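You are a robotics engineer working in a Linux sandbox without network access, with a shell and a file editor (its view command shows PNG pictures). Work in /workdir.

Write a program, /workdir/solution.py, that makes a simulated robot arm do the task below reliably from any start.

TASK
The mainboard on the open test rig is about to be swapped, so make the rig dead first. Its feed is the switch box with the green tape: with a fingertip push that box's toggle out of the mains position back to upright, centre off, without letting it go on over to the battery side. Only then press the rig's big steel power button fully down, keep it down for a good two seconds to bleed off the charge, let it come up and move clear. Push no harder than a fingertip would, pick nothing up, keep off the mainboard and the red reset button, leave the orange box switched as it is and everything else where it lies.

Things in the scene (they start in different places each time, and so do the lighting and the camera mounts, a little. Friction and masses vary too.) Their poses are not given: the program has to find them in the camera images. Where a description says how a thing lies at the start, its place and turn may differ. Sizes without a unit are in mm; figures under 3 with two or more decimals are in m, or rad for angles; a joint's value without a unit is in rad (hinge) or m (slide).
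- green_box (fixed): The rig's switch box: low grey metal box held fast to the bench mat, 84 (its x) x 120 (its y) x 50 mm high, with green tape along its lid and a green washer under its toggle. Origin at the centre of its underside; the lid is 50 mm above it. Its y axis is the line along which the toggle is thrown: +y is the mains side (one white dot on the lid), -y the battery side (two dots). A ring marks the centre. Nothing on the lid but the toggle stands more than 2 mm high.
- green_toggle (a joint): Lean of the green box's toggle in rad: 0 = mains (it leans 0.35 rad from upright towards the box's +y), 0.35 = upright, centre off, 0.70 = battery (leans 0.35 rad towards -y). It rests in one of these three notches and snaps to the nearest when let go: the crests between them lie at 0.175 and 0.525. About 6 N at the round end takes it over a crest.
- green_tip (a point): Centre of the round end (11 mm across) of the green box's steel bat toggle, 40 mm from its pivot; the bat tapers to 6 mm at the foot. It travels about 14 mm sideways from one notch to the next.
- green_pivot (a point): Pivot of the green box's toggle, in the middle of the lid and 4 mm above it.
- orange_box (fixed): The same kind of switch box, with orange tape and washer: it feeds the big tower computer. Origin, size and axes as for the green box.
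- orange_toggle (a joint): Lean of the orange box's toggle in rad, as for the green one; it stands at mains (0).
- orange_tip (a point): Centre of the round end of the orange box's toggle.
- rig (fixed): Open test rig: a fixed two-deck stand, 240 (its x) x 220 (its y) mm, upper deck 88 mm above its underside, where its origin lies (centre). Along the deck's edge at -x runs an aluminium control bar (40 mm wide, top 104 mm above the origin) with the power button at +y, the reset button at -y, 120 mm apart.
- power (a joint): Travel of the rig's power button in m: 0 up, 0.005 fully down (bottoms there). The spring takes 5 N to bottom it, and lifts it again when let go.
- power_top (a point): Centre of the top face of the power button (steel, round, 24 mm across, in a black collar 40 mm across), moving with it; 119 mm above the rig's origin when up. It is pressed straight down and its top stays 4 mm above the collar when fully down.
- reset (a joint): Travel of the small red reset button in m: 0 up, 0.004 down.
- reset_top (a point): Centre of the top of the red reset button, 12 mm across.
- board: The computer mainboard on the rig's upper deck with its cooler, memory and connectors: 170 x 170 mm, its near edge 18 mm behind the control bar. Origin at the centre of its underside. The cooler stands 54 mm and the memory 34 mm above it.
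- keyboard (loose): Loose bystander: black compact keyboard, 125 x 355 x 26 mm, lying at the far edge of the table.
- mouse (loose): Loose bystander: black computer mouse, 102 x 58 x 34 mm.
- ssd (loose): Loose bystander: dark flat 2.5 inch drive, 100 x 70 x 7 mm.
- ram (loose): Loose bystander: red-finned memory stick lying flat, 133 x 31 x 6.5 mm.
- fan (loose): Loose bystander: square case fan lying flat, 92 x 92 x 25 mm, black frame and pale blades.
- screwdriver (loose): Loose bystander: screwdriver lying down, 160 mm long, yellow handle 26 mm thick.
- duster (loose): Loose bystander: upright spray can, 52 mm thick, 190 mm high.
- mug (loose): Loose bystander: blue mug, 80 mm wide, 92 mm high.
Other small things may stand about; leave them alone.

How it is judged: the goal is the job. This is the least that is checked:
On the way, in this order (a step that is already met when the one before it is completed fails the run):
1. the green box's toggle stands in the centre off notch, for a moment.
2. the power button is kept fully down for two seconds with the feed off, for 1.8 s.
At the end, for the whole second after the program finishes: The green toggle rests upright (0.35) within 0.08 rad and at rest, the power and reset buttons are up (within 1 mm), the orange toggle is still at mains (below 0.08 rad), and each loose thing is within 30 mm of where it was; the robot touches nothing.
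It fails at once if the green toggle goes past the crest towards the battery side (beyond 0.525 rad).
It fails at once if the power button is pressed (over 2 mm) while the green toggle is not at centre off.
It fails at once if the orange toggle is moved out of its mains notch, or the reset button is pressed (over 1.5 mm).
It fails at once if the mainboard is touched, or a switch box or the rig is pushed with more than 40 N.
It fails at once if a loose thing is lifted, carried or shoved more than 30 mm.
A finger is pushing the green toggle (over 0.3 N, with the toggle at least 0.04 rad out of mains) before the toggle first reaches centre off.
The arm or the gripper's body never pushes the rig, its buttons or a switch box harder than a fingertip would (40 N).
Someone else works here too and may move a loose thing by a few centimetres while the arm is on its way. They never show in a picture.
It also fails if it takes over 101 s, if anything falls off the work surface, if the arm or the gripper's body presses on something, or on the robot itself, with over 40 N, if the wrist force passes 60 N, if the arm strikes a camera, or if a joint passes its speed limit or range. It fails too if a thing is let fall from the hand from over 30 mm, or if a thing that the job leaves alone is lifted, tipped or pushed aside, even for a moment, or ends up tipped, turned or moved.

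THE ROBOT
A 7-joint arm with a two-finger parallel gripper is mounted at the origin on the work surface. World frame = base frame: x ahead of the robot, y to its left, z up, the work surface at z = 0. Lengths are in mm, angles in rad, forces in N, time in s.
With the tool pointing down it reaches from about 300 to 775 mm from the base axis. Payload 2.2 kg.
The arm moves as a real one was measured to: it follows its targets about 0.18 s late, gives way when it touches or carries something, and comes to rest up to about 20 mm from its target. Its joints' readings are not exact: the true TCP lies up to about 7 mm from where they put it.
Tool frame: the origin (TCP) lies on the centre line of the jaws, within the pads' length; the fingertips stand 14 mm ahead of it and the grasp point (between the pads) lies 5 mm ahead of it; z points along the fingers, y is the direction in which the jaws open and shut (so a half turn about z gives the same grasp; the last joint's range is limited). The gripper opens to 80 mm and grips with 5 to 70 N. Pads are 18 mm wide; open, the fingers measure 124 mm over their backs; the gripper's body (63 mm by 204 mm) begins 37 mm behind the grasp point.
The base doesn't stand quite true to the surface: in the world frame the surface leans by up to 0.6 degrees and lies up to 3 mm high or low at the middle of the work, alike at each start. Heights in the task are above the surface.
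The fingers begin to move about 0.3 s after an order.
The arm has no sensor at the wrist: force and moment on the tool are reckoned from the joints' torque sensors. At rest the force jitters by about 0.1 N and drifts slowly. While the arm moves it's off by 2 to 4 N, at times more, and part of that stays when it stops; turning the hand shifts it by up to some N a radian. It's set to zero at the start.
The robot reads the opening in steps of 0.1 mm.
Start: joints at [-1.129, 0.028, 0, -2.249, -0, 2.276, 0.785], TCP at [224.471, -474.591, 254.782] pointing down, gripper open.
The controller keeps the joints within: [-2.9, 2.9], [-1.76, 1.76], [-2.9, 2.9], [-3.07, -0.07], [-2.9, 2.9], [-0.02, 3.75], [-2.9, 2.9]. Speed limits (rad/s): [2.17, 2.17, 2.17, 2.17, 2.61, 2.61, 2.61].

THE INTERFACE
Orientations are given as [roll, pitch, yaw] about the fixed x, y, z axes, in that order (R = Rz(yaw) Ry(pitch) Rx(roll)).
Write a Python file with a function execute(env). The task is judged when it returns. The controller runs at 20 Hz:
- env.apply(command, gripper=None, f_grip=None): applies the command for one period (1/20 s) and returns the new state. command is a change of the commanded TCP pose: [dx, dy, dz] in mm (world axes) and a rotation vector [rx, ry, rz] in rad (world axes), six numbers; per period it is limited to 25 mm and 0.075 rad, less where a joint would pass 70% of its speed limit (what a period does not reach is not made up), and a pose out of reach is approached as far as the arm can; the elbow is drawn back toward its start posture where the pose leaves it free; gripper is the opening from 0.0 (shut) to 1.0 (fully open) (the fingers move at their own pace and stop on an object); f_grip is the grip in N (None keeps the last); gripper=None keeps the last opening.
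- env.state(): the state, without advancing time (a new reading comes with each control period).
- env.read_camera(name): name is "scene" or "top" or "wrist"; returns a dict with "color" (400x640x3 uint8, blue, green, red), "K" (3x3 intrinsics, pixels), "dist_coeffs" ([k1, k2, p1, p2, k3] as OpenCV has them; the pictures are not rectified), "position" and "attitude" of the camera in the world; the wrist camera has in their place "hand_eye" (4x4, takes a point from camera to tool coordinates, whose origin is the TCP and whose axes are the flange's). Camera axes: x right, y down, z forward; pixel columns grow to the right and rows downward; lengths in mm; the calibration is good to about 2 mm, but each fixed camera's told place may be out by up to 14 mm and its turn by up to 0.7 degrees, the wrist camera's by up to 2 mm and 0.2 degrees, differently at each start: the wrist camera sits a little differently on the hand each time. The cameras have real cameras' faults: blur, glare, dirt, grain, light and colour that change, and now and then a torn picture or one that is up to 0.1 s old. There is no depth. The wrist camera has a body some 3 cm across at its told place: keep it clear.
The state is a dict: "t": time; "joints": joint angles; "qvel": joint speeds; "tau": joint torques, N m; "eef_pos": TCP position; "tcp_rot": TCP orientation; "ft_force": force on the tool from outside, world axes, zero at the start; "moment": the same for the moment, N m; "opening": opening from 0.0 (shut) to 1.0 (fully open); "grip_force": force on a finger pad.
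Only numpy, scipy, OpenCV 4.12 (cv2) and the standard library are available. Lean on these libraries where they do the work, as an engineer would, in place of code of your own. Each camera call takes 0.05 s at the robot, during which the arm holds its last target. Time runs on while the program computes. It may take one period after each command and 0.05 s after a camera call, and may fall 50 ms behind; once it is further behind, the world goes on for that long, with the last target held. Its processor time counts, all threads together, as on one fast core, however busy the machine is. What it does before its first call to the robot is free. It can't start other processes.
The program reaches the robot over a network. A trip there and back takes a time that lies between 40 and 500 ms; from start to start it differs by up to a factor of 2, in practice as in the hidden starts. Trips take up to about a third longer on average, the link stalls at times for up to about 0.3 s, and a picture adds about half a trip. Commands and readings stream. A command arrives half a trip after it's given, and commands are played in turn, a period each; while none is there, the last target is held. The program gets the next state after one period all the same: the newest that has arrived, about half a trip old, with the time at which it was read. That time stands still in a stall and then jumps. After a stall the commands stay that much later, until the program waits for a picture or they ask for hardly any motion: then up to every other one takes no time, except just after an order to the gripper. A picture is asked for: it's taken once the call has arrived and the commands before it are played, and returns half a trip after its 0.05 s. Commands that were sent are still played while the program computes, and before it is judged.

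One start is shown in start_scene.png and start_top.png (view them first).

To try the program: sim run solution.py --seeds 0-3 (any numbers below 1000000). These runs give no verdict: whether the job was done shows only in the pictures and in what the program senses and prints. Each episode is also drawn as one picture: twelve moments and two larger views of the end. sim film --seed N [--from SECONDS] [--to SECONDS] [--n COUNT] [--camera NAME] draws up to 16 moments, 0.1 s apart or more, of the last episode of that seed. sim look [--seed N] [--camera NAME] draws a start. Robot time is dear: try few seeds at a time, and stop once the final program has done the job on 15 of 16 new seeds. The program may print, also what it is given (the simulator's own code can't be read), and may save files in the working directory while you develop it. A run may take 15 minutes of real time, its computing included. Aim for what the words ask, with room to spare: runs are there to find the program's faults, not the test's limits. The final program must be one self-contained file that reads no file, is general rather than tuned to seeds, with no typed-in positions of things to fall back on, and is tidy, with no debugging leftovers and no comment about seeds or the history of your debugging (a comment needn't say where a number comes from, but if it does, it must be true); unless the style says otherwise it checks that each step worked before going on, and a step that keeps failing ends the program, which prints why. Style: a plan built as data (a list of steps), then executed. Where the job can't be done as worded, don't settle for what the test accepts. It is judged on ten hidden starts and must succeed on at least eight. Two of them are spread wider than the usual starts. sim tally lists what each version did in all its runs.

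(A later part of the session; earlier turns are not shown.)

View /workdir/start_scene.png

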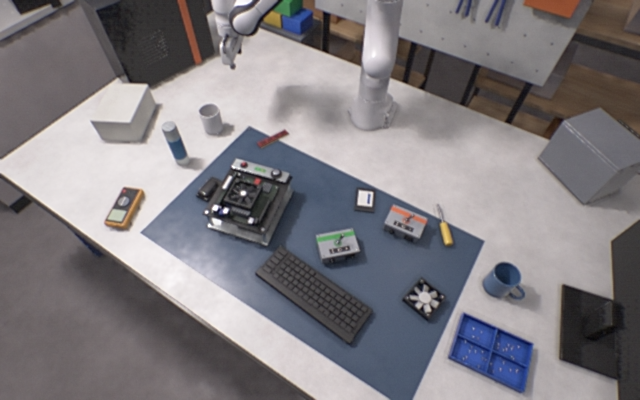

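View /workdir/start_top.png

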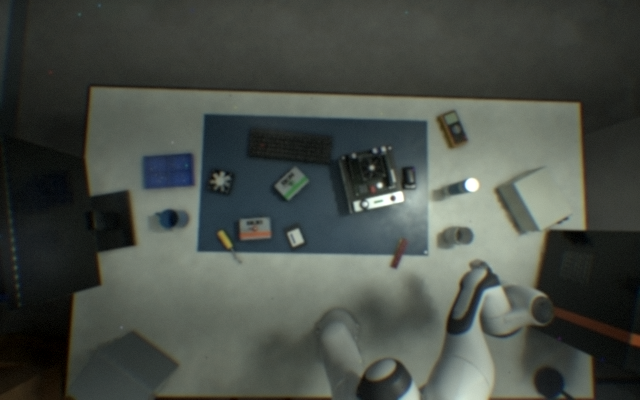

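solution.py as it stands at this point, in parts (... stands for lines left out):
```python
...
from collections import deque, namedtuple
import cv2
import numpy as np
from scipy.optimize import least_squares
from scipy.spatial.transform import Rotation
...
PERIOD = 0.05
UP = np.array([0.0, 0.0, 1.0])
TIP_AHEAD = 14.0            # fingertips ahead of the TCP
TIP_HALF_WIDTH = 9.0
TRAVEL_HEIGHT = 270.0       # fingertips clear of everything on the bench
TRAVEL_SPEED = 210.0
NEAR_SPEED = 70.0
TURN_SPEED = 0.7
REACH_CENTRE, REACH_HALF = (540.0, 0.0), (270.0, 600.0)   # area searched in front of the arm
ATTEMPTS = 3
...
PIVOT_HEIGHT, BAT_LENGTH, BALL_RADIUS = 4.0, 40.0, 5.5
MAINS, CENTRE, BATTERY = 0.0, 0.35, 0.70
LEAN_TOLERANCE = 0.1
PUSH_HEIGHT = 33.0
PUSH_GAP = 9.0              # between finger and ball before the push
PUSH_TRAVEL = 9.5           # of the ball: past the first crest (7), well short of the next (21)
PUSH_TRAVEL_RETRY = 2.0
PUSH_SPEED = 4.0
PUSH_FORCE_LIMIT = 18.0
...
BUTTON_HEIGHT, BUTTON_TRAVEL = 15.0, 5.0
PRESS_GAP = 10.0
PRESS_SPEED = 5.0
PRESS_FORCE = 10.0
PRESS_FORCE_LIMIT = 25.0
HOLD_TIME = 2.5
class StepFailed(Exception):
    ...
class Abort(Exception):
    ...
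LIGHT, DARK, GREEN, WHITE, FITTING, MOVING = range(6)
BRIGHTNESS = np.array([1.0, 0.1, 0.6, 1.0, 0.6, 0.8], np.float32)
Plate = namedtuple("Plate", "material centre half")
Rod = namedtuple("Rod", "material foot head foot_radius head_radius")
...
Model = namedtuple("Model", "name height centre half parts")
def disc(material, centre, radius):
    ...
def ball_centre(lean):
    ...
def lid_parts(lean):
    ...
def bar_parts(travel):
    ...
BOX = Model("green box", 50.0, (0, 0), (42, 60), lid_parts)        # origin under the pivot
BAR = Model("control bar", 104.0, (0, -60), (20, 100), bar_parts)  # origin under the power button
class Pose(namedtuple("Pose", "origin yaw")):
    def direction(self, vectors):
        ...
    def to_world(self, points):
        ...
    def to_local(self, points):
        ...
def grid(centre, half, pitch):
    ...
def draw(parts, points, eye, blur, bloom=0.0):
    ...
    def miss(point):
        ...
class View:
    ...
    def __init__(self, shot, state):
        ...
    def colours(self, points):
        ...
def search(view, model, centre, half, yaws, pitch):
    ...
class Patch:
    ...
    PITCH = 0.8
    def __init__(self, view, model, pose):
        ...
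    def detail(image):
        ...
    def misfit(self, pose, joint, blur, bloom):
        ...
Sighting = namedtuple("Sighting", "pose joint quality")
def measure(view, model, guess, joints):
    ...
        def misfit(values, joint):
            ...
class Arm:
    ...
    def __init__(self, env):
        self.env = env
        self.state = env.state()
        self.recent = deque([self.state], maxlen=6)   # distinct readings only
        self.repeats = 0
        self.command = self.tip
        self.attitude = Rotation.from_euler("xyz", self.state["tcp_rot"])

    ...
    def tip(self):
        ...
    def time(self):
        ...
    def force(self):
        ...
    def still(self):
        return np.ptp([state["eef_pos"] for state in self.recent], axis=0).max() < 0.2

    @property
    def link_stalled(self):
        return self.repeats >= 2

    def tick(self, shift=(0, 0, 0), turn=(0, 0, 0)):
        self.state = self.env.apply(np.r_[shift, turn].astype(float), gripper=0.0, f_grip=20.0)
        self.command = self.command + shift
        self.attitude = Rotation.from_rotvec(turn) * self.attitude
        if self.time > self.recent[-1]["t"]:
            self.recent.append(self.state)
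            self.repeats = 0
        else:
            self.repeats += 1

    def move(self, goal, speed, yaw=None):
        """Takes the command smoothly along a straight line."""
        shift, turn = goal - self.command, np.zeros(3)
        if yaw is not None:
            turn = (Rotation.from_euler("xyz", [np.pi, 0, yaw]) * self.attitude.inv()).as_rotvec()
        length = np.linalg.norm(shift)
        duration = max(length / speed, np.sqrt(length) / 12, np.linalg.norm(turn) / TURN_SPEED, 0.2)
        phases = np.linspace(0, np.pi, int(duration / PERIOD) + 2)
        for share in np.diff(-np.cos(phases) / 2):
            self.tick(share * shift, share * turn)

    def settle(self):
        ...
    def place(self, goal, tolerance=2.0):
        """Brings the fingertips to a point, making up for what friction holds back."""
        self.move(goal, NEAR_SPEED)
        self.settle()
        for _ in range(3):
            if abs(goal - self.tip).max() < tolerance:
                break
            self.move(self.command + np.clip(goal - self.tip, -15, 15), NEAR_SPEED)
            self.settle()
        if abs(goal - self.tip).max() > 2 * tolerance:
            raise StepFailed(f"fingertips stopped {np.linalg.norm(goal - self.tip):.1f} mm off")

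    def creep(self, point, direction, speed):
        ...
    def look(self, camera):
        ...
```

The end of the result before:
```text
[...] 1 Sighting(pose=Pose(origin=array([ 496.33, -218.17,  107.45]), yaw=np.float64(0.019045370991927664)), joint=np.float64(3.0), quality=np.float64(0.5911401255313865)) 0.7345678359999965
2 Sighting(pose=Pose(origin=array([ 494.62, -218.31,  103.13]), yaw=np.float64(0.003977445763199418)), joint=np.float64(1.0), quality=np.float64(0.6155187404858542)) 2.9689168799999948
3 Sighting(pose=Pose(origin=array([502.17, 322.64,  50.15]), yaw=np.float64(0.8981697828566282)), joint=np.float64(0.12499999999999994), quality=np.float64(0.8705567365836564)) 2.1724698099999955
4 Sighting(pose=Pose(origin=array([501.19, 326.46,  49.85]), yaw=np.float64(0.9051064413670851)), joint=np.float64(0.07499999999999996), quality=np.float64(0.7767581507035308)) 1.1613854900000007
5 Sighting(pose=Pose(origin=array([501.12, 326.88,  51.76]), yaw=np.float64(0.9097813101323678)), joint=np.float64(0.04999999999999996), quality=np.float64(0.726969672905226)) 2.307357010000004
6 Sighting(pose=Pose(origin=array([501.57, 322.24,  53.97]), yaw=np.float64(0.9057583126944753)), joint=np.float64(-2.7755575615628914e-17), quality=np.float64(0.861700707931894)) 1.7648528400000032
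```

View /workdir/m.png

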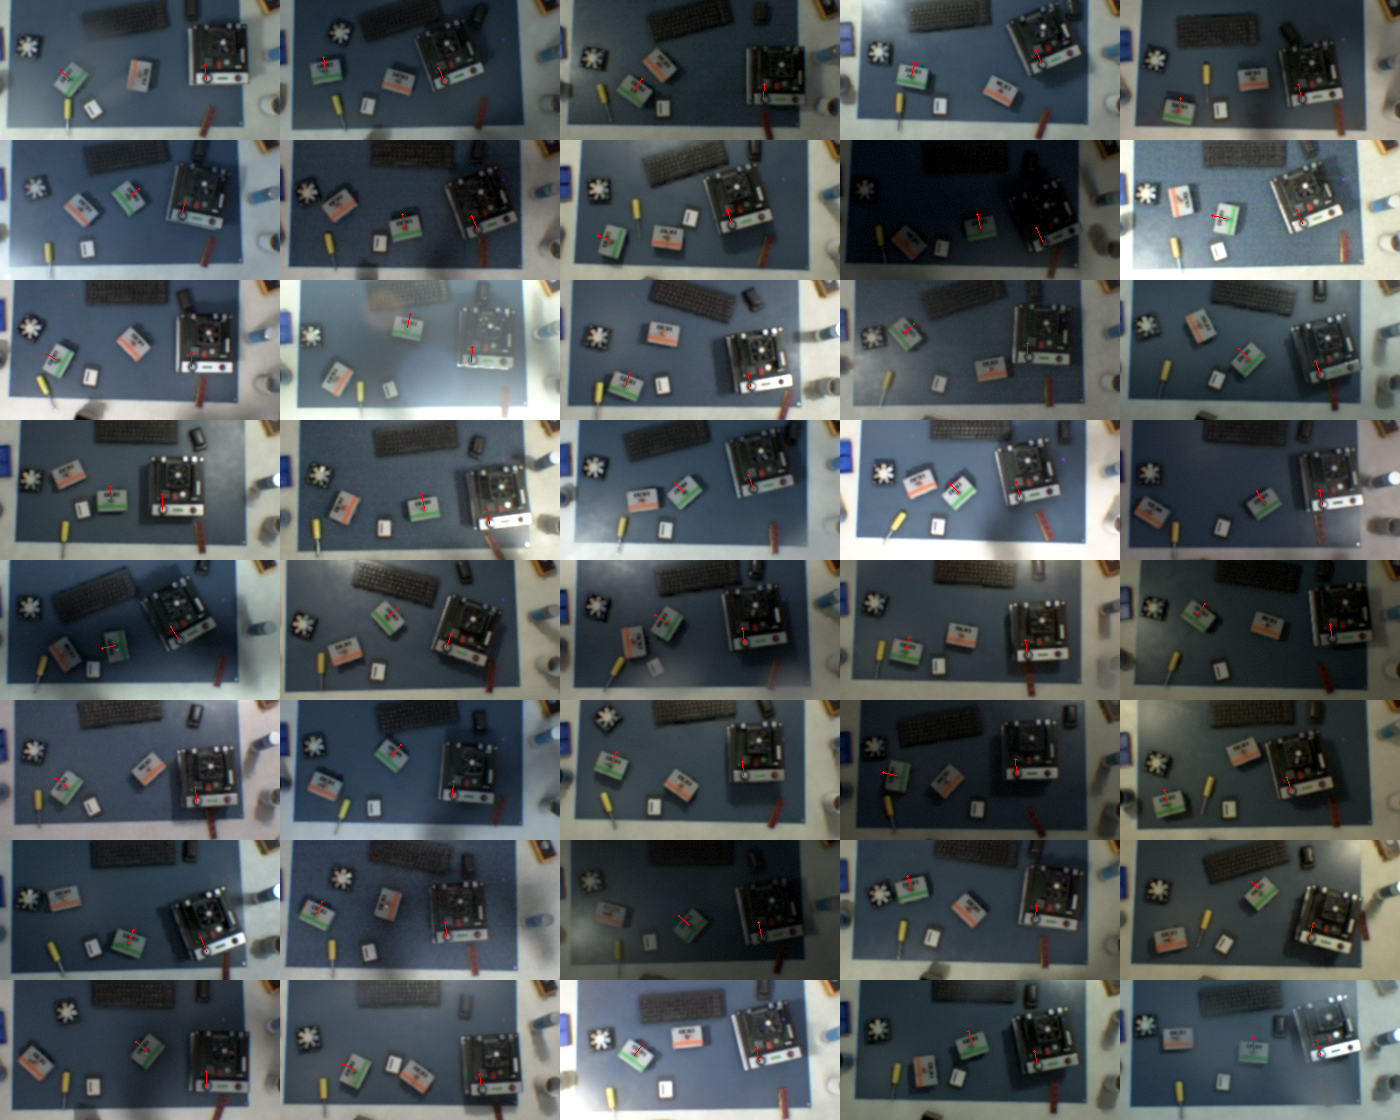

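```bash
cd /workdir; python3 - <<'E'
s=open('solution.py').read()
s=s.replace('''        self.attitude = Rotation.from_euler("xyz", self.state["tcp_rot"])
''','''        self.yaw = self.state["tcp_rot"][2]
        self.camera_offset = env.read_camera("wrist")["hand_eye"][:3, 3] - [0, 0, TIP_AHEAD]
''')
s=s.replace('turn=(0, 0, 0)):','turn=0.0):').replace('np.r_[shift, turn].astype(float)','np.r_[shift, 0.0, 0.0, turn]')
s=s.replace('self.attitude = Rotation.from_rotvec(turn) * self.attitude','self.yaw += turn')
s=s.replace('''        shift, turn = goal - self.command, np.zeros(3)
        if yaw is not None:
            turn = (Rotation.from_euler("xyz", [np.pi, 0, yaw]) * self.attitude.inv()).as_rotvec()
''','''        shift, turn = goal - self.command, 0.0 if yaw is None else yaw - self.yaw
''').replace('np.linalg.norm(turn) / TURN','abs(turn) / TURN')
s+='''
    def rise(self, height):
        if self.command[2] < height:
            self.move(np.r_[self.command[:2], height], TRAVEL_SPEED)

    def aim_camera(self, eye, yaw):
        """Takes the wrist camera to a place, by way of the travel height if it is far off."""
        goal = eye - Rotation.from_euler("xyz", [np.pi, 0, yaw]).apply(self.camera_offset)
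        far = np.linalg.norm((goal - self.command)[:2]) > 130 or abs(yaw - self.yaw) > 0.5
        self.rise(TRAVEL_HEIGHT if far else goal[2] - 20)
        if far:
            self.move(np.r_[goal[:2], TRAVEL_HEIGHT], TRAVEL_SPEED, yaw)
        self.move(goal, TRAVEL_SPEED, yaw)
        self.settle()


# ---------------------------------------------------------------- the job

# How a thing is inspected: the hand's turn against it, the camera's place over it and the
# camera's lead along the hand (it looks back at the fingers), and the joint values tried.
Viewpoint = namedtuple("Viewpoint", "turn eye lead joints")
VIEWPOINTS = {
    # From here the toggle's ball shows against the green tape.
    BOX: Viewpoint(np.pi / 2, np.array([75.0, 0.0, 180.0]), 50.0, np.arange(-0.1, 0.81, 0.025)),
    BAR: Viewpoint(0.0, np.array([0.0, -45.0, 165.0]), 30.0, np.array([0.0])),
}


def nearest_half_turn(yaw, wanted):
    return wanted + (yaw - wanted + np.pi / 2) % np.pi - np.pi / 2


class Job:
    """The steps of the plan and what they have found out."""

    def __init__(self, env):
        self.arm = Arm(env)
        self.poses = {}
        self.push_travel = PUSH_TRAVEL

    def survey(self, *models):
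        """Finds the things roughly, in the top camera or else in the scene camera."""
        for camera in ("top", "scene"):
            view = self.arm.look(camera)
            for model in models:
                if model not in self.poses:
                    pose, score = search(view, model, REACH_CENTRE, REACH_HALF,
                                         np.arange(-np.pi, np.pi, 0.1), 4.0)
                    if score > 0.55:
                        self.poses[model] = pose
            missing = [model.name for model in models if model not in self.poses]
            if not missing:
                return
        raise StepFailed("cannot see the " + " or the ".join(missing))

    def inspect(self, model):
        """Measures a thing with the wrist camera until two pictures agree; returns its joint."""
        viewpoint = VIEWPOINTS[model]
        for _ in range(3):
            guess = self.poses[model]
            bearing = np.arctan2(guess.origin[1], guess.origin[0])
            yaw = nearest_half_turn(guess.yaw + viewpoint.turn, self.arm.yaw)
            if abs(yaw - self.arm.yaw) > 0.2 or abs(yaw - bearing) > 1.95:
                yaw = nearest_half_turn(yaw, bearing - 0.15)
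            lead = viewpoint.lead * np.array([np.cos(yaw), np.sin(yaw), 0.0])
            self.arm.aim_camera(guess.to_world(viewpoint.eye) + lead, yaw)
            seen = measure(self.arm.look("wrist"), model, guess, viewpoint.joints)
            if seen.quality < 0.55 or abs(seen.pose.origin[2] - model.height) > 15:
                continue
            self.poses[model] = seen.pose
            if np.linalg.norm(seen.pose.origin - guess.origin) < 2.5:
                return seen.joint
        raise StepFailed(f"no steady view of the {model.name}")

    def switch_off(self):
        """Pushes the toggle if it is still at mains, and checks by eye that it stands upright."""
        lean = self.inspect(BOX)
        if lean < (MAINS + CENTRE) / 2:
            self.push_toggle()
            self.push_travel += PUSH_TRAVEL_RETRY
            lean = self.inspect(BOX)
        if lean > (CENTRE + BATTERY) / 2:
            raise Abort("the toggle stands on the battery side")
        if abs(lean - CENTRE) > LEAN_TOLERANCE:
            raise StepFailed(f"the toggle stands at {lean:.2f} rad, not at centre off")
        return f"toggle seen at {lean:.2f} rad"

    def push_toggle(self):
        arm, box = self.arm, self.poses[BOX]
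        ahead = box.direction(np.array([0.0, -1.0, 0.0]))
        touch = box.to_world(np.array([0, ball_centre(MAINS)[1] + BALL_RADIUS + TIP_HALF_WIDTH, PUSH_HEIGHT]))
        start = touch - PUSH_GAP * ahead
        arm.place(start + 25 * UP, tolerance=3.0)
        arm.place(start, tolerance=3.0)
        rest, begun = arm.force, arm.command
        try:
            while (arm.tip - touch) @ ahead < self.push_travel:
                if (np.linalg.norm(arm.force - rest) > PUSH_FORCE_LIMIT
                        or (arm.command - arm.tip) @ ahead > 40):
                    raise StepFailed("the toggle does not give way to a fingertip's force")
                arm.creep(touch, ahead, PUSH_SPEED)
        finally:
            arm.move(begun, NEAR_SPEED)
            arm.move(arm.command + 40 * UP, NEAR_SPEED)

    def bleed(self):
        """Presses the power button on to its stop, keeps it there and lets it come up."""
        self.inspect(BAR)
        arm = self.arm
        top = self.poses[BAR].to_world(BUTTON_HEIGHT * UP)
        arm.place(top + PRESS_GAP * UP)
        rest = arm.force
        try:
            while (arm.force - rest)[2] < PRESS_FORCE:
                if (np.linalg.norm(arm.force - rest) > PRESS_FORCE_LIMIT
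                        or arm.tip[2] < top[2] - 2 * BUTTON_TRAVEL or (arm.tip - arm.command)[2] > 45):
                    raise StepFailed("the button's stop is not where it was seen")
                arm.creep(top, -UP, PRESS_SPEED)
            arm.settle()
            begun = arm.time
            while arm.time < begun + HOLD_TIME:
                arm.tick()
            return f"{arm.tip-top} {arm.force-rest}"
        finally:
            arm.move(np.r_[arm.command[:2], top[2] + 30], NEAR_SPEED / 2)

    def move_clear(self):
        self.arm.rise(TRAVEL_HEIGHT)
        self.arm.settle()
        if self.arm.tip[2] < TRAVEL_HEIGHT - 40:
            raise StepFailed("the hand did not rise")


Step = namedtuple("Step", "name action arguments")
PLAN = [
    Step("find the green box and the rig", Job.survey, (BOX, BAR)),
    Step("switch the feed to centre off", Job.switch_off, ()),
    Step("hold the power button down", Job.bleed, ()),
    Step("move clear", Job.move_clear, ()),
]


def run_step(job, step):
    for attempt in range(1, ATTEMPTS + 1):
        try:
            print(f"{step.name}: {step.action(job, *step.arguments) or 'done'}")
            return
        except StepFailed as failure:
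            print(f"{step.name}: attempt {attempt} failed: {failure}")
    raise Abort(f"could not {step.name}")


def execute(env):
    job = Job(env)
    try:
        for step in PLAN:
            run_step(job, step)
    except Abort as reason:
        print(f"stopped: {reason}")
        job.arm.rise(TRAVEL_HEIGHT)
        job.arm.settle()
'''
s=s.replace('''        self.move(goal, NEAR_SPEED)
        self.settle()
        for _ in range(3):
            if abs(goal - self.tip).max() < tolerance:
                break
            self.move(self.command + np.clip(goal - self.tip, -15, 15), NEAR_SPEED)
            self.settle()
''','''        if np.linalg.norm(goal - self.tip) > 35:
            self.move(goal, NEAR_SPEED)
            self.settle()
        for _ in range(4):
            if abs(goal - self.tip).max() < tolerance:
                break
            self.move(self.command + goal - self.tip, NEAR_SPEED)
            self.settle()
''')
open('solution.py','w').write(s)
E
cat > tail.py <<'E'

import pickle, time as _t
np.set_printoptions(precision=2,suppress=True,linewidth=200)
_execute,_measure,_search,_View=execute,measure,search,View
REC=dict(log=[],meas=[],marks=[],shots=[])
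class View(_View):
    def __init__(s,shot,state):
        super().__init__(shot,state); s.raw=(shot,state); REC['shots'].append(s.raw)
def measure(v,m,g,j):
    t=_t.process_time(); r=_measure(v,m,g,j)
    print('   t=%.1f'%v.raw[1]['t'],m.name,r.pose.origin,'yaw %.3f joint %.3f q %.2f cpu %.2f'%(r.pose.yaw,r.joint,r.quality,_t.process_time()-t),'d',r.pose.origin-g.origin)
    REC['meas'].append((v.raw,m.name,tuple(g),tuple(r.pose),r.joint)); return r
_tick,_creep=Arm.tick,Arm.creep
def tick(s,*a,**k):
    _tick(s,*a,**k); REC['log'].append((s.command.copy(),s.tip,s.state))
def creep(s,p,d,v,*a):
    REC['marks'].append((len(REC['log']),p,d)); _creep(s,p,d,v,*a)
Arm.tick,Arm.creep=tick,creep
def execute(env):
    try: _execute(env)
    finally:
        n='d/r%d.pkl'%(abs(REC['shots'][0][0]['position'][0])*1000); print('   saved',n); pickle.dump(REC,open(n,'wb'))
E
cat > tr.py <<'E'
import pickle,sys,numpy as np
np.set_printoptions(precision=1,suppress=True,linewidth=200,sign=' ',floatmode='fixed')
R=pickle.load(open(sys.argv[1],'rb')); M=R['marks']; segs=[]
for m in M:
    if not segs or m[0]>segs[-1][-1][0]+40: segs.append([])
    segs[-1].append(m)
for sg in segs:
    i,p,d=sg[0]; B=np.array([d,np.cross([0,0,1],d),[0,0,1]]) if abs(d[2])<.5 else np.eye(3)
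    f0=R['log'][i-1][2]['ft_force']; print('t cmd tip force')
    for c,t,s in R['log'][i-1:sg[-1][0]+(40 if abs(d[2])<.5 else 110):4]: print('%.2f'%s['t'],B@(c-p),B@(t-p),B@(s['ft_force']-f0))
E
cat solution.py tail.py > dev.py; sim run dev.py --seeds 0-1; for f in d/r*.pkl; do python3 tr.py $f; done
```

```text
seed 0: ran (70.95 s, 3.82 s of it while the program computed)
  peaks (forces smoothed over 0.04 s; joint_speed as a share of its limit): {'wrist_N': 17.23, 'joint_speed': 0.37}
  printed:
    find the green box and the rig: done
       t=12.6 green box [501.51 325.26  52.7 ] yaw 0.901 joint 0.050 q 0.81 cpu 0.23 d [-6.49 -2.74  2.7 ]
       t=15.6 green box [501.54 325.24  52.87] yaw 0.902 joint 0.050 q 0.82 cpu 0.21 d [ 0.02 -0.02  0.16]
       t=38.3 green box [501.63 325.57  53.47] yaw 0.903 joint 0.375 q 0.81 cpu 0.20 d [0.1  0.34 0.6 ]
    switch the feed to centre off: toggle seen at 0.37 rad
       t=47.0 control bar [ 495.93 -218.43  106.39] yaw 0.013 joint 0.000 q 0.76 cpu 0.11 d [-0.57 -6.33  2.39]
       t=49.6 control bar [ 495.84 -218.46  106.38] yaw 0.013 joint 0.000 q 0.76 cpu 0.09 d [-0.08 -0.03 -0.  ]
    hold the power button down: [-0.07  0.41 -3.61] [-6.34  5.69 12.87]
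    move clear: done
       saved d/r435463.pkl
seed 1: ran (65.9 s, 3.73 s of it while the program computed)
  peaks (forces smoothed over 0.04 s; joint_speed as a share of its limit): {'wrist_N': 17.65, 'joint_speed': 0.48}
  printed:
    find the green box and the rig: done
       t=12.6 green box [545.87 435.67  54.02] yaw 0.146 joint -0.025 q 0.76 cpu 0.21 d [ 13.87 -24.33   4.02]
       t=15.3 green box [545.15 435.45  52.5 ] yaw 0.147 joint -0.000 q 0.77 cpu 0.21 d [-0.73 -0.22 -1.52]
       t=37.4 green box [545.22 436.08  53.24] yaw 0.149 joint 0.325 q 0.78 cpu 0.21 d [0.07 0.63 0.75]
    switch the feed to centre off: toggle seen at 0.32 rad
       t=44.1 control bar [489.3  -48.09 106.31] yaw 0.340 joint 0.000 q 0.78 cpu 0.10 d [ 10.35 -20.28   2.31]
       t=46.6 control bar [489.29 -48.42 105.67] yaw 0.339 joint 0.000 q 0.77 cpu 0.09 d [-0.01 -0.33 -0.64]
    hold the power button down: [-0.33  0.03 -2.79] [-7.71  3.53 12.5 ]
    move clear: done
       saved d/r408029.pkl
seed 0 drawn, picture: /workdir/pics/film_4_0.png
seed 1 drawn, picture: /workdir/pics/film_4_1.png
2 run
t cmd tip force
24.39 [-12.8   3.9   1.4] [-8.8 -0.3 -0.4] [ 0.0  0.0  0.0]
24.60 [-12.0   3.9   1.5] [-8.8 -0.3 -0.4] [ 0.0  0.1 -0.0]
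24.77 [-11.2   4.0   1.5] [-8.8 -0.3 -0.4] [ 0.0  0.2  0.1]
24.99 [-10.4   4.0   1.6] [-8.8 -0.3 -0.4] [ 0.0  0.2  0.1]
25.18 [-9.6  4.0  1.6] [-8.5 -0.1 -0.4] [-0.2  0.9  1.0]
25.39 [-8.8  4.0  1.7] [-8.0  0.2 -0.4] [-0.7  0.3  0.5]
25.59 [-8.0  4.0  1.7] [-7.5  0.5 -0.4] [-1.0  0.8  0.3]
25.79 [-7.2  3.9  1.8] [-7.1  0.8 -0.4] [-0.9  1.4  0.5]
25.99 [-6.4  3.8  1.8] [-6.6  1.1 -0.4] [-0.6  1.8  0.2]
26.19 [-5.6  3.7  1.9] [-6.2  1.3 -0.4] [-0.6  0.5 -0.8]
26.39 [-4.8  3.5  1.9] [-5.8  1.6 -0.4] [-0.3  1.1 -0.9]
26.57 [-4.0  3.3  2.0] [-5.6  1.7 -0.4] [ 0.2  0.6 -1.2]
26.78 [-3.2  3.1  2.0] [-5.5  1.8 -0.4] [ 0.1  0.5 -0.9]
26.98 [-2.4  2.9  2.1] [-5.5  1.8 -0.4] [-0.0  0.3 -1.2]
27.16 [-1.6  2.7  2.1] [-5.5  1.8 -0.4] [ 0.1  0.4 -1.1]
27.38 [-0.8  2.5  2.1] [-5.5  1.8 -0.4] [-0.2  0.1 -1.4]
27.58 [-0.0  2.2  2.2] [-5.4  1.8 -0.4] [-0.3 -0.3 -1.2]
27.78 [ 0.8  2.0  2.2] [-5.4  1.9 -0.4] [-0.5 -0.4 -0.8]
27.99 [ 1.6  1.8  2.3] [-5.3  1.9 -0.4] [-1.0 -0.3 -0.9]
28.19 [ 2.4  1.6  2.3] [-5.3  1.9 -0.4] [-1.0 -0.0 -0.8]
28.35 [ 3.2  1.3  2.4] [-5.3  1.9 -0.4] [-0.8  0.1 -0.6]
28.59 [ 4.0  1.1  2.5] [-5.2  1.9 -0.5] [-0.8 -0.0 -0.3]
28.77 [ 4.8  0.9  2.5] [-5.2  1.9 -0.5] [-0.8 -0.1 -0.3]
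28.97 [ 5.6  0.6  2.6] [-5.1  1.9 -0.5] [-1.4  0.3 -0.4]
29.16 [ 6.4  0.4  2.6] [-5.1  2.1 -0.7] [-2.6  1.0 -0.1]
29.39 [ 7.2  0.2  2.7] [-5.1  2.2 -0.8] [-2.5  0.0  0.6]
29.55 [ 8.0 -0.1  2.8] [-5.0  2.1 -0.7] [-3.0  0.7  1.1]
29.77 [ 8.8 -0.4  2.9] [-4.8  2.1 -0.6] [-2.9  0.1  0.7]
29.98 [ 9.6 -0.6  3.0] [-4.7  2.1 -0.6] [-3.2  0.2  0.7]
30.19 [10.4 -0.9  3.0] [-4.5  2.1 -0.5] [-3.6  0.0  0.8]
30.38 [11.2 -1.1  3.1] [-4.4  2.1 -0.4] [-4.7  0.5  0.8]
30.55 [12.0 -1.4  3.1] [-4.2  2.1 -0.3] [-5.8  1.3  0.6]
30.79 [12.8 -1.6  3.2] [-4.0  2.1 -0.2] [-6.4  1.7  0.4]
30.99 [13.6 -1.9  3.2] [-3.9  2.1 -0.2] [-6.0  2.1  0.5]
31.19 [14.4 -2.2  3.2] [-3.7  2.1 -0.1] [-6.5  1.7  0.4]
31.40 [15.2 -2.4  3.2] [-3.5  2.1  0.0] [-5.7  1.5  0.3]
31.59 [16.0 -2.7  3.2] [-3.3  2.1  0.1] [-5.8  0.6  0.8]
31.79 [16.8 -2.9  3.2] [-3.1  2.1  0.2] [-6.7  0.3  0.2]
31.96 [17.6 -3.2  3.2] [-2.9  2.1  0.3] [-7.5  0.7  0.2]
32.19 [18.4 -3.4  3.1] [-2.6  2.1  0.4] [-7.4  0.4  0.2]
32.39 [19.2 -3.7  3.1] [-2.3  2.1  0.5] [-7.8  0.8  0.6]
32.58 [20.0 -4.0  3.0] [-1.9  2.1  0.7] [-7.7  0.2  1.0]
32.79 [20.8 -4.2  2.9] [-1.2  2.1  1.0] [-7.6  0.2  1.5]
32.98 [21.6 -4.5  2.8] [ 0.3  2.2  1.5] [-4.7  0.6  3.9]
33.18 [22.4 -4.7  2.6] [ 9.1  1.6 -0.7] [-2.5 -0.4  5.5]
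33.39 [16.5 -3.3  2.4] [10.0  1.5 -0.6] [-3.7  1.5  1.9]
33.58 [-2.5  1.4  1.8] [10.0  1.5 -0.6] [-4.3  0.7  1.9]
33.79 [-12.8   3.9   1.4] [10.0  1.5 -0.6] [-4.4  1.2  1.7]
33.99 [-12.8   3.9  11.4] [ 9.8  1.4 -0.6] [-2.8  2.1  1.3]
34.20 [-12.8   3.9  31.4] [ 5.7 -0.0 -0.2] [ 0.4  0.1  1.3]
34.38 [-12.8   3.9  41.4] [-5.3 -0.3  0.3] [-1.2 -1.7 -0.3]
34.59 [-5.5 14.6 43.0] [-10.4   1.2   2.3] [ 0.5 -0.5  1.1]
34.78 [ 13.0  41.7  47.0] [-12.5   4.6  13.3] [ 0.5  1.4 -1.1]
35.00 [ 34.0  72.5  51.5] [-13.4   6.1  31.5] [-0.1 -0.3  2.4]
35.18 [ 47.7  92.6  54.5] [-11.5   8.1  36.9] [-1.1 -1.1  1.4]
t cmd tip force
50.29 [  6.7   2.1  10.7] [ 0.4 -0.9 10.2] [ 0.0  0.0  0.0]
50.49 [ 6.6  2.2  9.7] [ 0.4 -0.9 10.2] [ 0.1 -0.1  0.4]
50.68 [ 6.6  2.3  8.7] [ 0.4 -0.9 10.2] [ 0.1 -0.2  0.4]
50.88 [ 6.5  2.4  7.7] [ 0.4 -0.9 10.2] [ 0.2 -0.3  0.5]
51.09 [ 6.5  2.5  6.7] [ 0.3 -0.9  9.9] [ 1.1  0.7  0.3]
51.28 [ 6.5  2.6  5.7] [-0.1 -0.7  9.0] [ 0.5  0.2 -1.1]
51.50 [ 6.5  2.7  4.7] [-0.5 -0.5  7.9] [ 0.3  0.8 -1.9]
51.67 [ 6.6  2.7  3.7] [-0.7 -0.4  7.2] [ 0.1  0.6 -1.8]
51.88 [ 6.7  2.8  2.7] [-0.7 -0.3  6.2] [ 1.3  1.8 -1.3]
52.06 [ 6.7  2.8  1.7] [-0.7 -0.2  5.3] [ 0.8  0.7 -1.9]
52.27 [ 6.8  2.8  0.7] [-0.6 -0.1  4.2] [ 1.1 -0.3 -1.8]
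52.48 [ 6.9  2.9 -0.3] [-0.6 -0.1  3.2] [ 0.9  0.8 -1.4]
52.69 [ 7.0  2.9 -1.3] [-0.5 -0.0  2.6] [ 0.6  0.6  0.7]
52.90 [ 7.0  2.9 -2.3] [-0.5 -0.0  2.6] [ 0.5  0.6  0.6]
53.09 [ 7.1  2.9 -3.3] [-0.5 -0.0  2.2] [ 0.5  0.8  1.2]
53.30 [ 7.1  2.9 -4.3] [-0.5 -0.0  1.6] [ 0.4  1.4  1.9]
53.50 [ 7.2  2.9 -5.3] [-0.5 -0.0  1.1] [-0.9  1.5  1.9]
53.68 [ 7.3  2.9 -6.3] [-0.5 -0.0  0.6] [-1.8  1.1  2.0]
53.88 [ 7.3  2.9 -7.3] [-0.5  0.0  0.1] [-2.3  0.2  2.5]
54.08 [ 7.4  2.9 -8.3] [-0.5  0.0 -0.4] [-2.0  0.7  2.3]
54.27 [ 7.4  2.9 -9.3] [-0.5  0.0 -0.9] [-2.3  1.3  2.1]
54.49 [  7.5   2.9 -10.3] [-0.4  0.0 -1.4] [-2.7  1.1  2.3]
54.70 [  7.5   2.9 -11.3] [-0.4  0.0 -1.9] [-1.5  0.5  1.9]
54.87 [  7.6   2.9 -12.3] [-0.4  0.0 -2.4] [-1.6  0.6  2.2]
55.09 [  7.6   2.9 -13.3] [-0.4  0.0 -2.5] [-2.3  1.6  3.0]
55.26 [  7.7   2.9 -14.3] [-0.4  0.0 -2.5] [-2.6  1.9  3.3]
55.48 [  7.7   2.8 -15.3] [-0.4  0.0 -2.5] [-2.9  2.0  4.1]
55.64 [  7.8   2.8 -16.3] [-0.4  0.0 -2.6] [-3.3  2.2  4.8]
55.89 [  7.8   2.8 -17.3] [-0.4  0.0 -2.6] [-3.8  2.2  5.6]
56.09 [  7.9   2.8 -18.3] [-0.4  0.0 -2.6] [-4.1  2.5  6.4]
56.27 [  7.9   2.8 -19.3] [-0.4  0.0 -2.6] [-4.6  2.6  7.0]
56.47 [  8.0   2.8 -20.3] [-0.4  0.0 -2.6] [-5.0  2.6  7.8]
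56.67 [  8.0   2.8 -21.3] [-0.4  0.0 -2.7] [-5.1  2.5  8.2]
56.89 [  8.0   2.8 -22.3] [-0.4  0.0 -2.7] [-5.8  2.5  9.1]
57.10 [  8.1   2.8 -23.3] [-0.4  0.0 -2.7] [-6.3  2.8  9.8]
57.28 [  8.1   2.8 -24.1] [-0.3  0.0 -2.7] [-6.5  2.8 10.3]
57.46 [  8.1   2.8 -24.1] [-0.3  0.0 -2.7] [-6.9  3.0 11.1]
57.69 [  8.1   2.8 -24.1] [-0.3  0.0 -2.8] [-7.1  3.3 12.1]
57.88 [  8.1   2.8 -24.1] [-0.3  0.0 -2.8] [-7.4  3.4 12.7]
58.09 [  8.1   2.8 -24.1] [-0.3  0.0 -2.8] [-7.5  3.4 12.7]
58.28 [  8.1   2.8 -24.1] [-0.3  0.0 -2.8] [-7.5  3.5 12.7]
58.49 [  8.1   2.8 -24.1] [-0.3  0.0 -2.8] [-7.6  3.5 12.6]
58.67 [  8.1   2.8 -24.1] [-0.3  0.0 -2.8] [-7.5  3.4 12.5]
58.88 [  8.1   2.8 -24.1] [-0.3  0.0 -2.8] [-7.4  3.4 12.5]
59.09 [  8.1   2.8 -24.1] [-0.3  0.0 -2.8] [-7.5  3.4 12.4]
59.29 [  8.1   2.8 -24.1] [-0.3  0.0 -2.8] [-7.5  3.4 12.4]
59.49 [  8.1   2.8 -24.1] [-0.3  0.0 -2.8] [-7.4  3.4 12.4]
59.67 [  8.1   2.8 -24.1] [-0.3  0.0 -2.8] [-7.3  3.5 12.3]
59.89 [  8.1   2.8 -24.1] [-0.3  0.0 -2.8] [-7.3  3.5 12.3]
60.09 [  8.1   2.8 -24.1] [-0.3  0.0 -2.8] [-7.5  3.4 12.2]
60.30 [  8.1   2.8 -24.1] [-0.3  0.0 -2.8] [-7.5  3.4 12.2]
60.48 [  8.1   2.8 -24.1] [-0.3  0.0 -2.8] [-7.6  3.3 12.3]
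60.67 [  8.1   2.8 -23.9] [-0.3  0.0 -2.8] [-7.5  3.3 12.2]
60.89 [  8.1   2.8 -20.7] [-0.3  0.0 -2.8] [-7.6  3.3 12.1]
61.08 [  8.1   2.8 -13.6] [-0.3  0.0 -2.8] [-7.6  3.2 12.2]
61.28 [ 8.1  2.8 -3.8] [-0.3  0.0 -2.8] [-7.7  3.3 12.2]
61.50 [ 8.1  2.8  7.1] [-0.3  0.0 -2.8] [-7.8  3.1 12.2]
61.67 [  8.1   2.8  17.3] [-0.3  0.0 -2.7] [-7.6  3.4 10.8]
61.87 [  8.1   2.8  25.2] [-0.2  0.0 -2.5] [-6.0  2.9  5.6]
62.08 [  8.1   2.8  29.4] [ 0.9 -0.0 -0.9] [-3.0  2.6  1.3]
62.27 [  8.1   2.8  33.2] [ 5.3 -0.2  5.7] [ 1.9  1.2 -2.5]
62.48 [  8.1   2.8  57.0] [ 8.5 -0.3 13.3] [ 1.8  0.6 -2.2]
62.68 [  8.1   2.8  94.6] [ 8.8 -0.4 19.4] [ 1.1  0.6 -1.5]
t cmd tip force
24.06 [-7.6  6.5  1.1] [-9.0 -0.1 -0.1] [ 0.0  0.0  0.0]
24.27 [-7.2  6.5  1.1] [-9.0 -0.0 -0.1] [ 0.2  0.1  0.1]
24.50 [-6.4  6.5  1.2] [-9.0 -0.0 -0.1] [ 0.2 -0.0  0.2]
24.70 [-5.6  6.5  1.2] [-9.0 -0.0 -0.1] [ 0.0  0.1  0.2]
24.89 [-4.8  6.5  1.2] [-8.9 -0.0 -0.0] [-0.4 -0.1  0.1]
25.10 [-4.0  6.5  1.2] [-8.4 -0.1  0.0] [-0.2  0.1 -0.0]
25.30 [-3.2  6.5  1.2] [-7.8 -0.0  0.2] [-0.9  0.3 -0.0]
25.50 [-2.4  6.5  1.1] [-7.1 -0.0  0.2] [-0.6  0.9  1.1]
25.68 [-1.6  6.5  1.1] [-6.5  0.1  0.2] [-0.3  0.7  1.8]
25.87 [-0.8  6.5  1.1] [-5.9  0.1  0.2] [-1.2  0.8  2.3]
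26.09 [ 0.0  6.5  1.1] [-5.1  0.2  0.1] [-0.3  1.0  3.2]
26.28 [ 0.8  6.5  1.1] [-4.5  0.3  0.1] [-0.7  0.6  1.7]
26.48 [ 1.6  6.4  1.1] [-3.8  0.4  0.1] [-0.7 -0.7  1.7]
26.67 [ 2.4  6.4  1.1] [-3.2  0.4  0.0] [-1.0 -0.7  1.0]
26.88 [ 3.2  6.3  1.1] [-2.5  0.5 -0.0] [-0.3 -1.5  1.0]
26.92 [ 3.8  6.3  1.1] [-2.4  0.5 -0.0] [-0.3 -1.1  0.8]
27.27 [ 4.4  6.2  1.1] [-1.2  0.5 -0.0] [-0.2  1.3  0.3]
27.45 [ 5.2  6.2  1.1] [-0.7  0.6 -0.1] [ 0.2  1.7  0.7]
27.68 [ 6.0  6.1  1.1] [-0.4  0.6 -0.1] [-0.7  1.6  0.6]
27.88 [ 6.8  6.0  1.1] [ 0.3  0.6 -0.1] [-1.9  1.2  0.8]
28.09 [ 7.6  6.0  1.1] [ 0.9  0.6 -0.1] [-1.5  1.0  1.2]
28.27 [ 8.4  5.9  1.1] [ 1.4  0.6 -0.1] [-2.3  0.6  0.9]
28.42 [ 9.2  5.8  1.1] [ 1.4  0.6 -0.1] [-2.0  1.0  1.1]
28.70 [ 9.6  5.8  1.1] [ 1.5  0.6 -0.1] [-2.1  1.5  1.0]
28.89 [ 10.4   5.7   1.1] [ 1.6  0.6 -0.1] [-2.8  1.4  1.3]
29.10 [ 11.2   5.6   1.1] [ 1.6  0.6 -0.0] [-2.7  1.0  1.7]
29.29 [ 12.0   5.5   1.1] [ 1.8  0.7 -0.0] [-3.0  0.7  1.6]
29.48 [ 12.8   5.5   1.1] [ 1.9  0.7  0.0] [-3.1  0.7  1.7]
29.70 [ 13.6   5.4   1.1] [ 2.0  0.7  0.1] [-3.3  0.6  1.4]
29.90 [ 14.4   5.3   1.1] [ 2.1  0.7  0.1] [-4.6  0.8  2.0]
30.10 [ 15.2   5.2   1.1] [ 2.2  0.7  0.1] [-4.5  0.3  2.7]
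30.15 [ 16.0   5.1   1.1] [ 2.3  0.7  0.1] [-4.6  0.6  3.0]
30.45 [ 16.6   5.1   1.1] [ 2.4  0.7  0.2] [-4.7  0.7  3.3]
30.69 [ 17.4   5.0   1.1] [ 2.6  0.7  0.2] [-5.1  0.3  4.2]
30.88 [ 18.2   4.9   1.0] [ 2.7  0.7  0.3] [-5.5  0.0  5.2]
31.10 [ 19.0   4.8   1.0] [ 2.9  0.7  0.3] [-6.1 -0.5  5.8]
31.30 [ 19.8   4.7   1.0] [ 3.0  0.8  0.3] [-5.8 -0.4  5.7]
31.48 [ 20.6   4.6   0.9] [ 3.1  0.8  0.4] [-6.2 -0.7  6.1]
31.70 [ 21.4   4.5   0.9] [ 3.2  0.8  0.4] [-6.8 -1.0  6.6]
31.82 [ 22.2   4.4   0.8] [ 3.3  0.8  0.4] [-7.1 -1.4  7.2]
32.09 [ 22.8   4.4   0.8] [ 3.5  0.8  0.5] [-7.4 -1.5  7.8]
32.25 [ 23.6   4.3   0.7] [ 3.6  0.8  0.5] [-7.8 -2.0  8.2]
32.47 [ 24.4   4.2   0.7] [ 3.8  0.8  0.6] [-8.7 -1.9  8.1]
32.68 [ 25.2   4.1   0.6] [ 4.0  0.8  0.7] [-8.4 -2.9  8.7]
32.90 [ 26.0   4.0   0.5] [ 4.2  0.8  0.8] [-9.9 -3.3  9.4]
33.05 [ 26.8   3.9   0.4] [ 4.4  0.8  0.8] [-10.3  -3.2  10.0]
33.23 [ 27.6   3.8   0.3] [ 4.6  0.8  0.9] [-10.3  -3.2  10.1]
33.50 [ 28.4   3.7   0.2] [ 5.1  0.8  1.1] [-10.9  -2.4   9.9]
33.67 [ 29.2   3.6   0.0] [ 5.5  0.8  1.2] [-10.9  -2.5   9.3]
33.88 [30.0  3.5 -0.1] [ 6.3  0.8  1.5] [-10.5  -3.3  10.4]
34.09 [30.8  3.4 -0.3] [ 11.4   0.6   2.3] [-1.3  2.8  1.9]
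34.30 [ 21.2   4.2   0.0] [ 18.5   0.0   2.0] [-6.1  0.0  4.1]
34.47 [ 2.0  5.7  0.8] [ 18.4   0.0   2.0] [-5.3 -0.4  3.9]
34.66 [-7.6  6.5  1.1] [ 18.4   0.0   2.0] [-5.6  0.0  4.7]
34.89 [-7.6  6.5 11.1] [ 18.4   0.1   2.0] [-5.2 -0.1  4.6]
35.05 [-7.6  6.5 31.1] [ 16.4   0.5   1.6] [-2.0  1.1  2.1]
35.26 [-7.6  6.5 41.1] [ 7.7  2.4 -0.3] [ 0.2 -0.2  1.8]
35.48 [-4.5 16.9 44.1] [-5.3  6.1 -0.5] [-0.8  0.3  0.7]
35.69 [  2.2  39.1  50.5] [-6.3  7.5  2.3] [-1.1  1.6  1.5]
35.89 [  6.6  53.9  54.7] [-5.8  9.2 18.8] [-1.0  1.6  1.9]
t cmd tip force
54.42 [ 4.7 -3.1 11.4] [-0.5  0.8 10.8] [ 0.0  0.0  0.0]
54.64 [ 4.8 -3.2 10.4] [-0.5  0.7 10.8] [ 0.0  0.1 -0.0]
54.81 [ 4.8 -3.3  9.4] [-0.5  0.7 10.8] [-0.0  0.1 -0.0]
55.03 [ 4.9 -3.4  8.4] [-0.5  0.7 10.8] [-0.1  0.2 -0.1]
55.23 [ 5.0 -3.5  7.4] [-0.5  0.8 10.7] [-0.1  0.5 -0.5]
55.44 [ 5.0 -3.6  6.4] [-0.8  0.9  9.9] [ 0.8  1.5 -1.2]
55.62 [ 5.1 -3.7  5.4] [-1.0  1.0  9.0] [ 0.5  0.3 -0.9]
55.83 [ 5.3 -3.8  4.4] [-0.9  0.9  8.1] [-0.0 -0.3 -1.5]
56.02 [ 5.4 -3.9  3.4] [-0.8  0.9  7.2] [ 0.1 -0.4 -1.6]
56.23 [ 5.5 -4.0  2.4] [-0.8  0.8  6.2] [-0.9 -1.0 -3.4]
56.43 [ 5.5 -4.1  1.4] [-0.6  0.8  5.2] [ 0.2 -0.4 -2.6]
56.63 [ 5.6 -4.2  0.4] [-0.5  0.7  4.2] [-0.1  0.1 -0.9]
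56.80 [ 5.7 -4.3 -0.6] [-0.4  0.6  3.4] [-1.1  0.2 -0.7]
57.04 [ 5.7 -4.4 -1.6] [-0.2  0.6  2.2] [-1.1  0.7 -0.1]
57.22 [ 5.7 -4.4 -2.6] [-0.2  0.5  1.9] [-1.9  0.4  1.2]
57.42 [ 5.8 -4.5 -3.6] [-0.2  0.5  1.9] [-1.6  0.4  1.4]
57.62 [ 5.8 -4.6 -4.6] [-0.2  0.5  1.5] [-1.8 -0.0  1.2]
57.81 [ 5.8 -4.6 -5.6] [-0.2  0.5  1.0] [-1.2  0.4  1.8]
57.99 [ 5.8 -4.7 -6.6] [-0.2  0.5  0.6] [-1.3  1.6  1.0]
58.23 [ 5.8 -4.7 -7.6] [-0.2  0.5 -0.0] [-2.0  1.2  1.9]
58.42 [ 5.9 -4.8 -8.6] [-0.2  0.5 -0.5] [-1.6  2.0  2.2]
58.64 [ 5.9 -4.9 -9.6] [-0.2  0.5 -1.0] [-1.6  2.4  2.4]
58.80 [  5.9  -4.9 -10.6] [-0.1  0.5 -1.4] [-1.3  3.6  2.2]
59.04 [  5.9  -5.0 -11.6] [-0.1  0.5 -2.0] [-1.8  3.5  2.5]
59.23 [  5.9  -5.0 -12.6] [-0.1  0.5 -2.5] [-1.9  3.4  2.5]
59.40 [  5.9  -5.1 -13.6] [-0.1  0.5 -2.9] [-1.2  4.0  2.5]
59.63 [  6.0  -5.1 -14.6] [-0.1  0.4 -3.2] [-1.8  4.2  3.6]
59.83 [  6.0  -5.2 -15.6] [-0.1  0.4 -3.2] [-1.6  4.2  3.6]
60.01 [  6.0  -5.2 -16.6] [-0.1  0.4 -3.3] [-1.6  4.2  4.1]
60.22 [  6.0  -5.3 -17.6] [-0.1  0.4 -3.3] [-2.1  4.4  4.7]
60.43 [  6.0  -5.4 -18.6] [-0.1  0.4 -3.3] [-2.4  4.6  5.2]
60.63 [  6.0  -5.4 -19.6] [-0.1  0.4 -3.4] [-2.6  4.5  5.9]
60.81 [  6.0  -5.5 -20.6] [-0.1  0.4 -3.4] [-2.9  4.5  6.4]
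61.03 [  6.1  -5.5 -21.6] [-0.1  0.4 -3.4] [-2.9  4.3  7.3]
61.23 [  6.1  -5.6 -22.6] [-0.1  0.4 -3.4] [-3.2  4.3  7.8]
61.42 [  6.1  -5.6 -23.6] [-0.1  0.4 -3.5] [-3.6  4.7  8.6]
61.62 [  6.1  -5.7 -24.6] [-0.1  0.4 -3.5] [-4.0  4.9  9.1]
61.83 [  6.1  -5.7 -25.6] [-0.1  0.4 -3.5] [-4.4  5.1  9.5]
62.04 [  6.1  -5.8 -26.6] [-0.1  0.4 -3.5] [-4.5  5.5 10.3]
62.23 [  6.1  -5.8 -26.6] [-0.1  0.4 -3.6] [-4.9  5.5 10.8]
62.43 [  6.1  -5.8 -26.6] [-0.1  0.4 -3.6] [-5.6  5.5 11.7]
62.58 [  6.1  -5.8 -26.6] [-0.1  0.4 -3.6] [-5.9  5.6 12.2]
62.82 [  6.1  -5.8 -26.6] [-0.1  0.4 -3.6] [-6.1  5.6 12.4]
63.02 [  6.1  -5.8 -26.6] [-0.1  0.4 -3.6] [-6.1  5.6 12.4]
63.24 [  6.1  -5.8 -26.6] [-0.1  0.4 -3.6] [-6.1  5.6 12.5]
63.43 [  6.1  -5.8 -26.6] [-0.1  0.4 -3.6] [-6.1  5.6 12.6]
63.61 [  6.1  -5.8 -26.6] [-0.1  0.4 -3.6] [-6.0  5.5 12.5]
63.79 [  6.1  -5.8 -26.6] [-0.1  0.4 -3.6] [-6.1  5.5 12.5]
64.04 [  6.1  -5.8 -26.6] [-0.1  0.4 -3.6] [-6.0  5.4 12.5]
64.22 [  6.1  -5.8 -26.6] [-0.1  0.4 -3.6] [-6.0  5.4 12.5]
64.38 [  6.1  -5.8 -26.6] [-0.1  0.4 -3.6] [-6.1  5.3 12.7]
64.63 [  6.1  -5.8 -26.6] [-0.1  0.4 -3.6] [-6.1  5.4 12.7]
64.83 [  6.1  -5.8 -26.6] [-0.1  0.4 -3.6] [-6.1  5.4 12.7]
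65.03 [  6.1  -5.8 -26.6] [-0.1  0.4 -3.6] [-6.2  5.3 12.6]
65.24 [  6.1  -5.8 -26.6] [-0.1  0.4 -3.6] [-6.2  5.3 12.5]
65.44 [  6.1  -5.8 -26.1] [-0.1  0.4 -3.6] [-6.1  5.4 12.6]
65.57 [  6.1  -5.8 -22.1] [-0.1  0.4 -3.6] [-6.1  5.4 12.7]
65.83 [  6.1  -5.8 -14.7] [-0.1  0.4 -3.6] [-6.1  5.3 12.6]
66.03 [ 6.1 -5.8 -5.0] [-0.1  0.4 -3.6] [-6.1  5.4 12.6]
66.23 [ 6.1 -5.8  5.7] [-0.1  0.4 -3.6] [-6.0  5.2 12.7]
66.41 [ 6.1 -5.8 15.9] [-0.1  0.4 -3.6] [-6.0  5.3 12.7]
66.64 [ 6.1 -5.8 23.9] [ 0.0  0.4 -3.4] [-5.3  4.6  7.7]
66.83 [ 6.1 -5.8 28.9] [ 0.2  0.3 -3.1] [-2.6  2.2  1.8]
67.03 [ 6.1 -5.8 30.8] [ 3.3 -1.1  0.8] [-1.1  0.6 -0.5]
67.19 [ 6.1 -5.8 49.1] [ 6.7 -2.5  5.7] [ 0.9  1.8 -2.2]
67.42 [ 6.1 -5.8 84.4] [ 8.4 -3.2 13.7] [ 0.7  0.7 -1.0]
```

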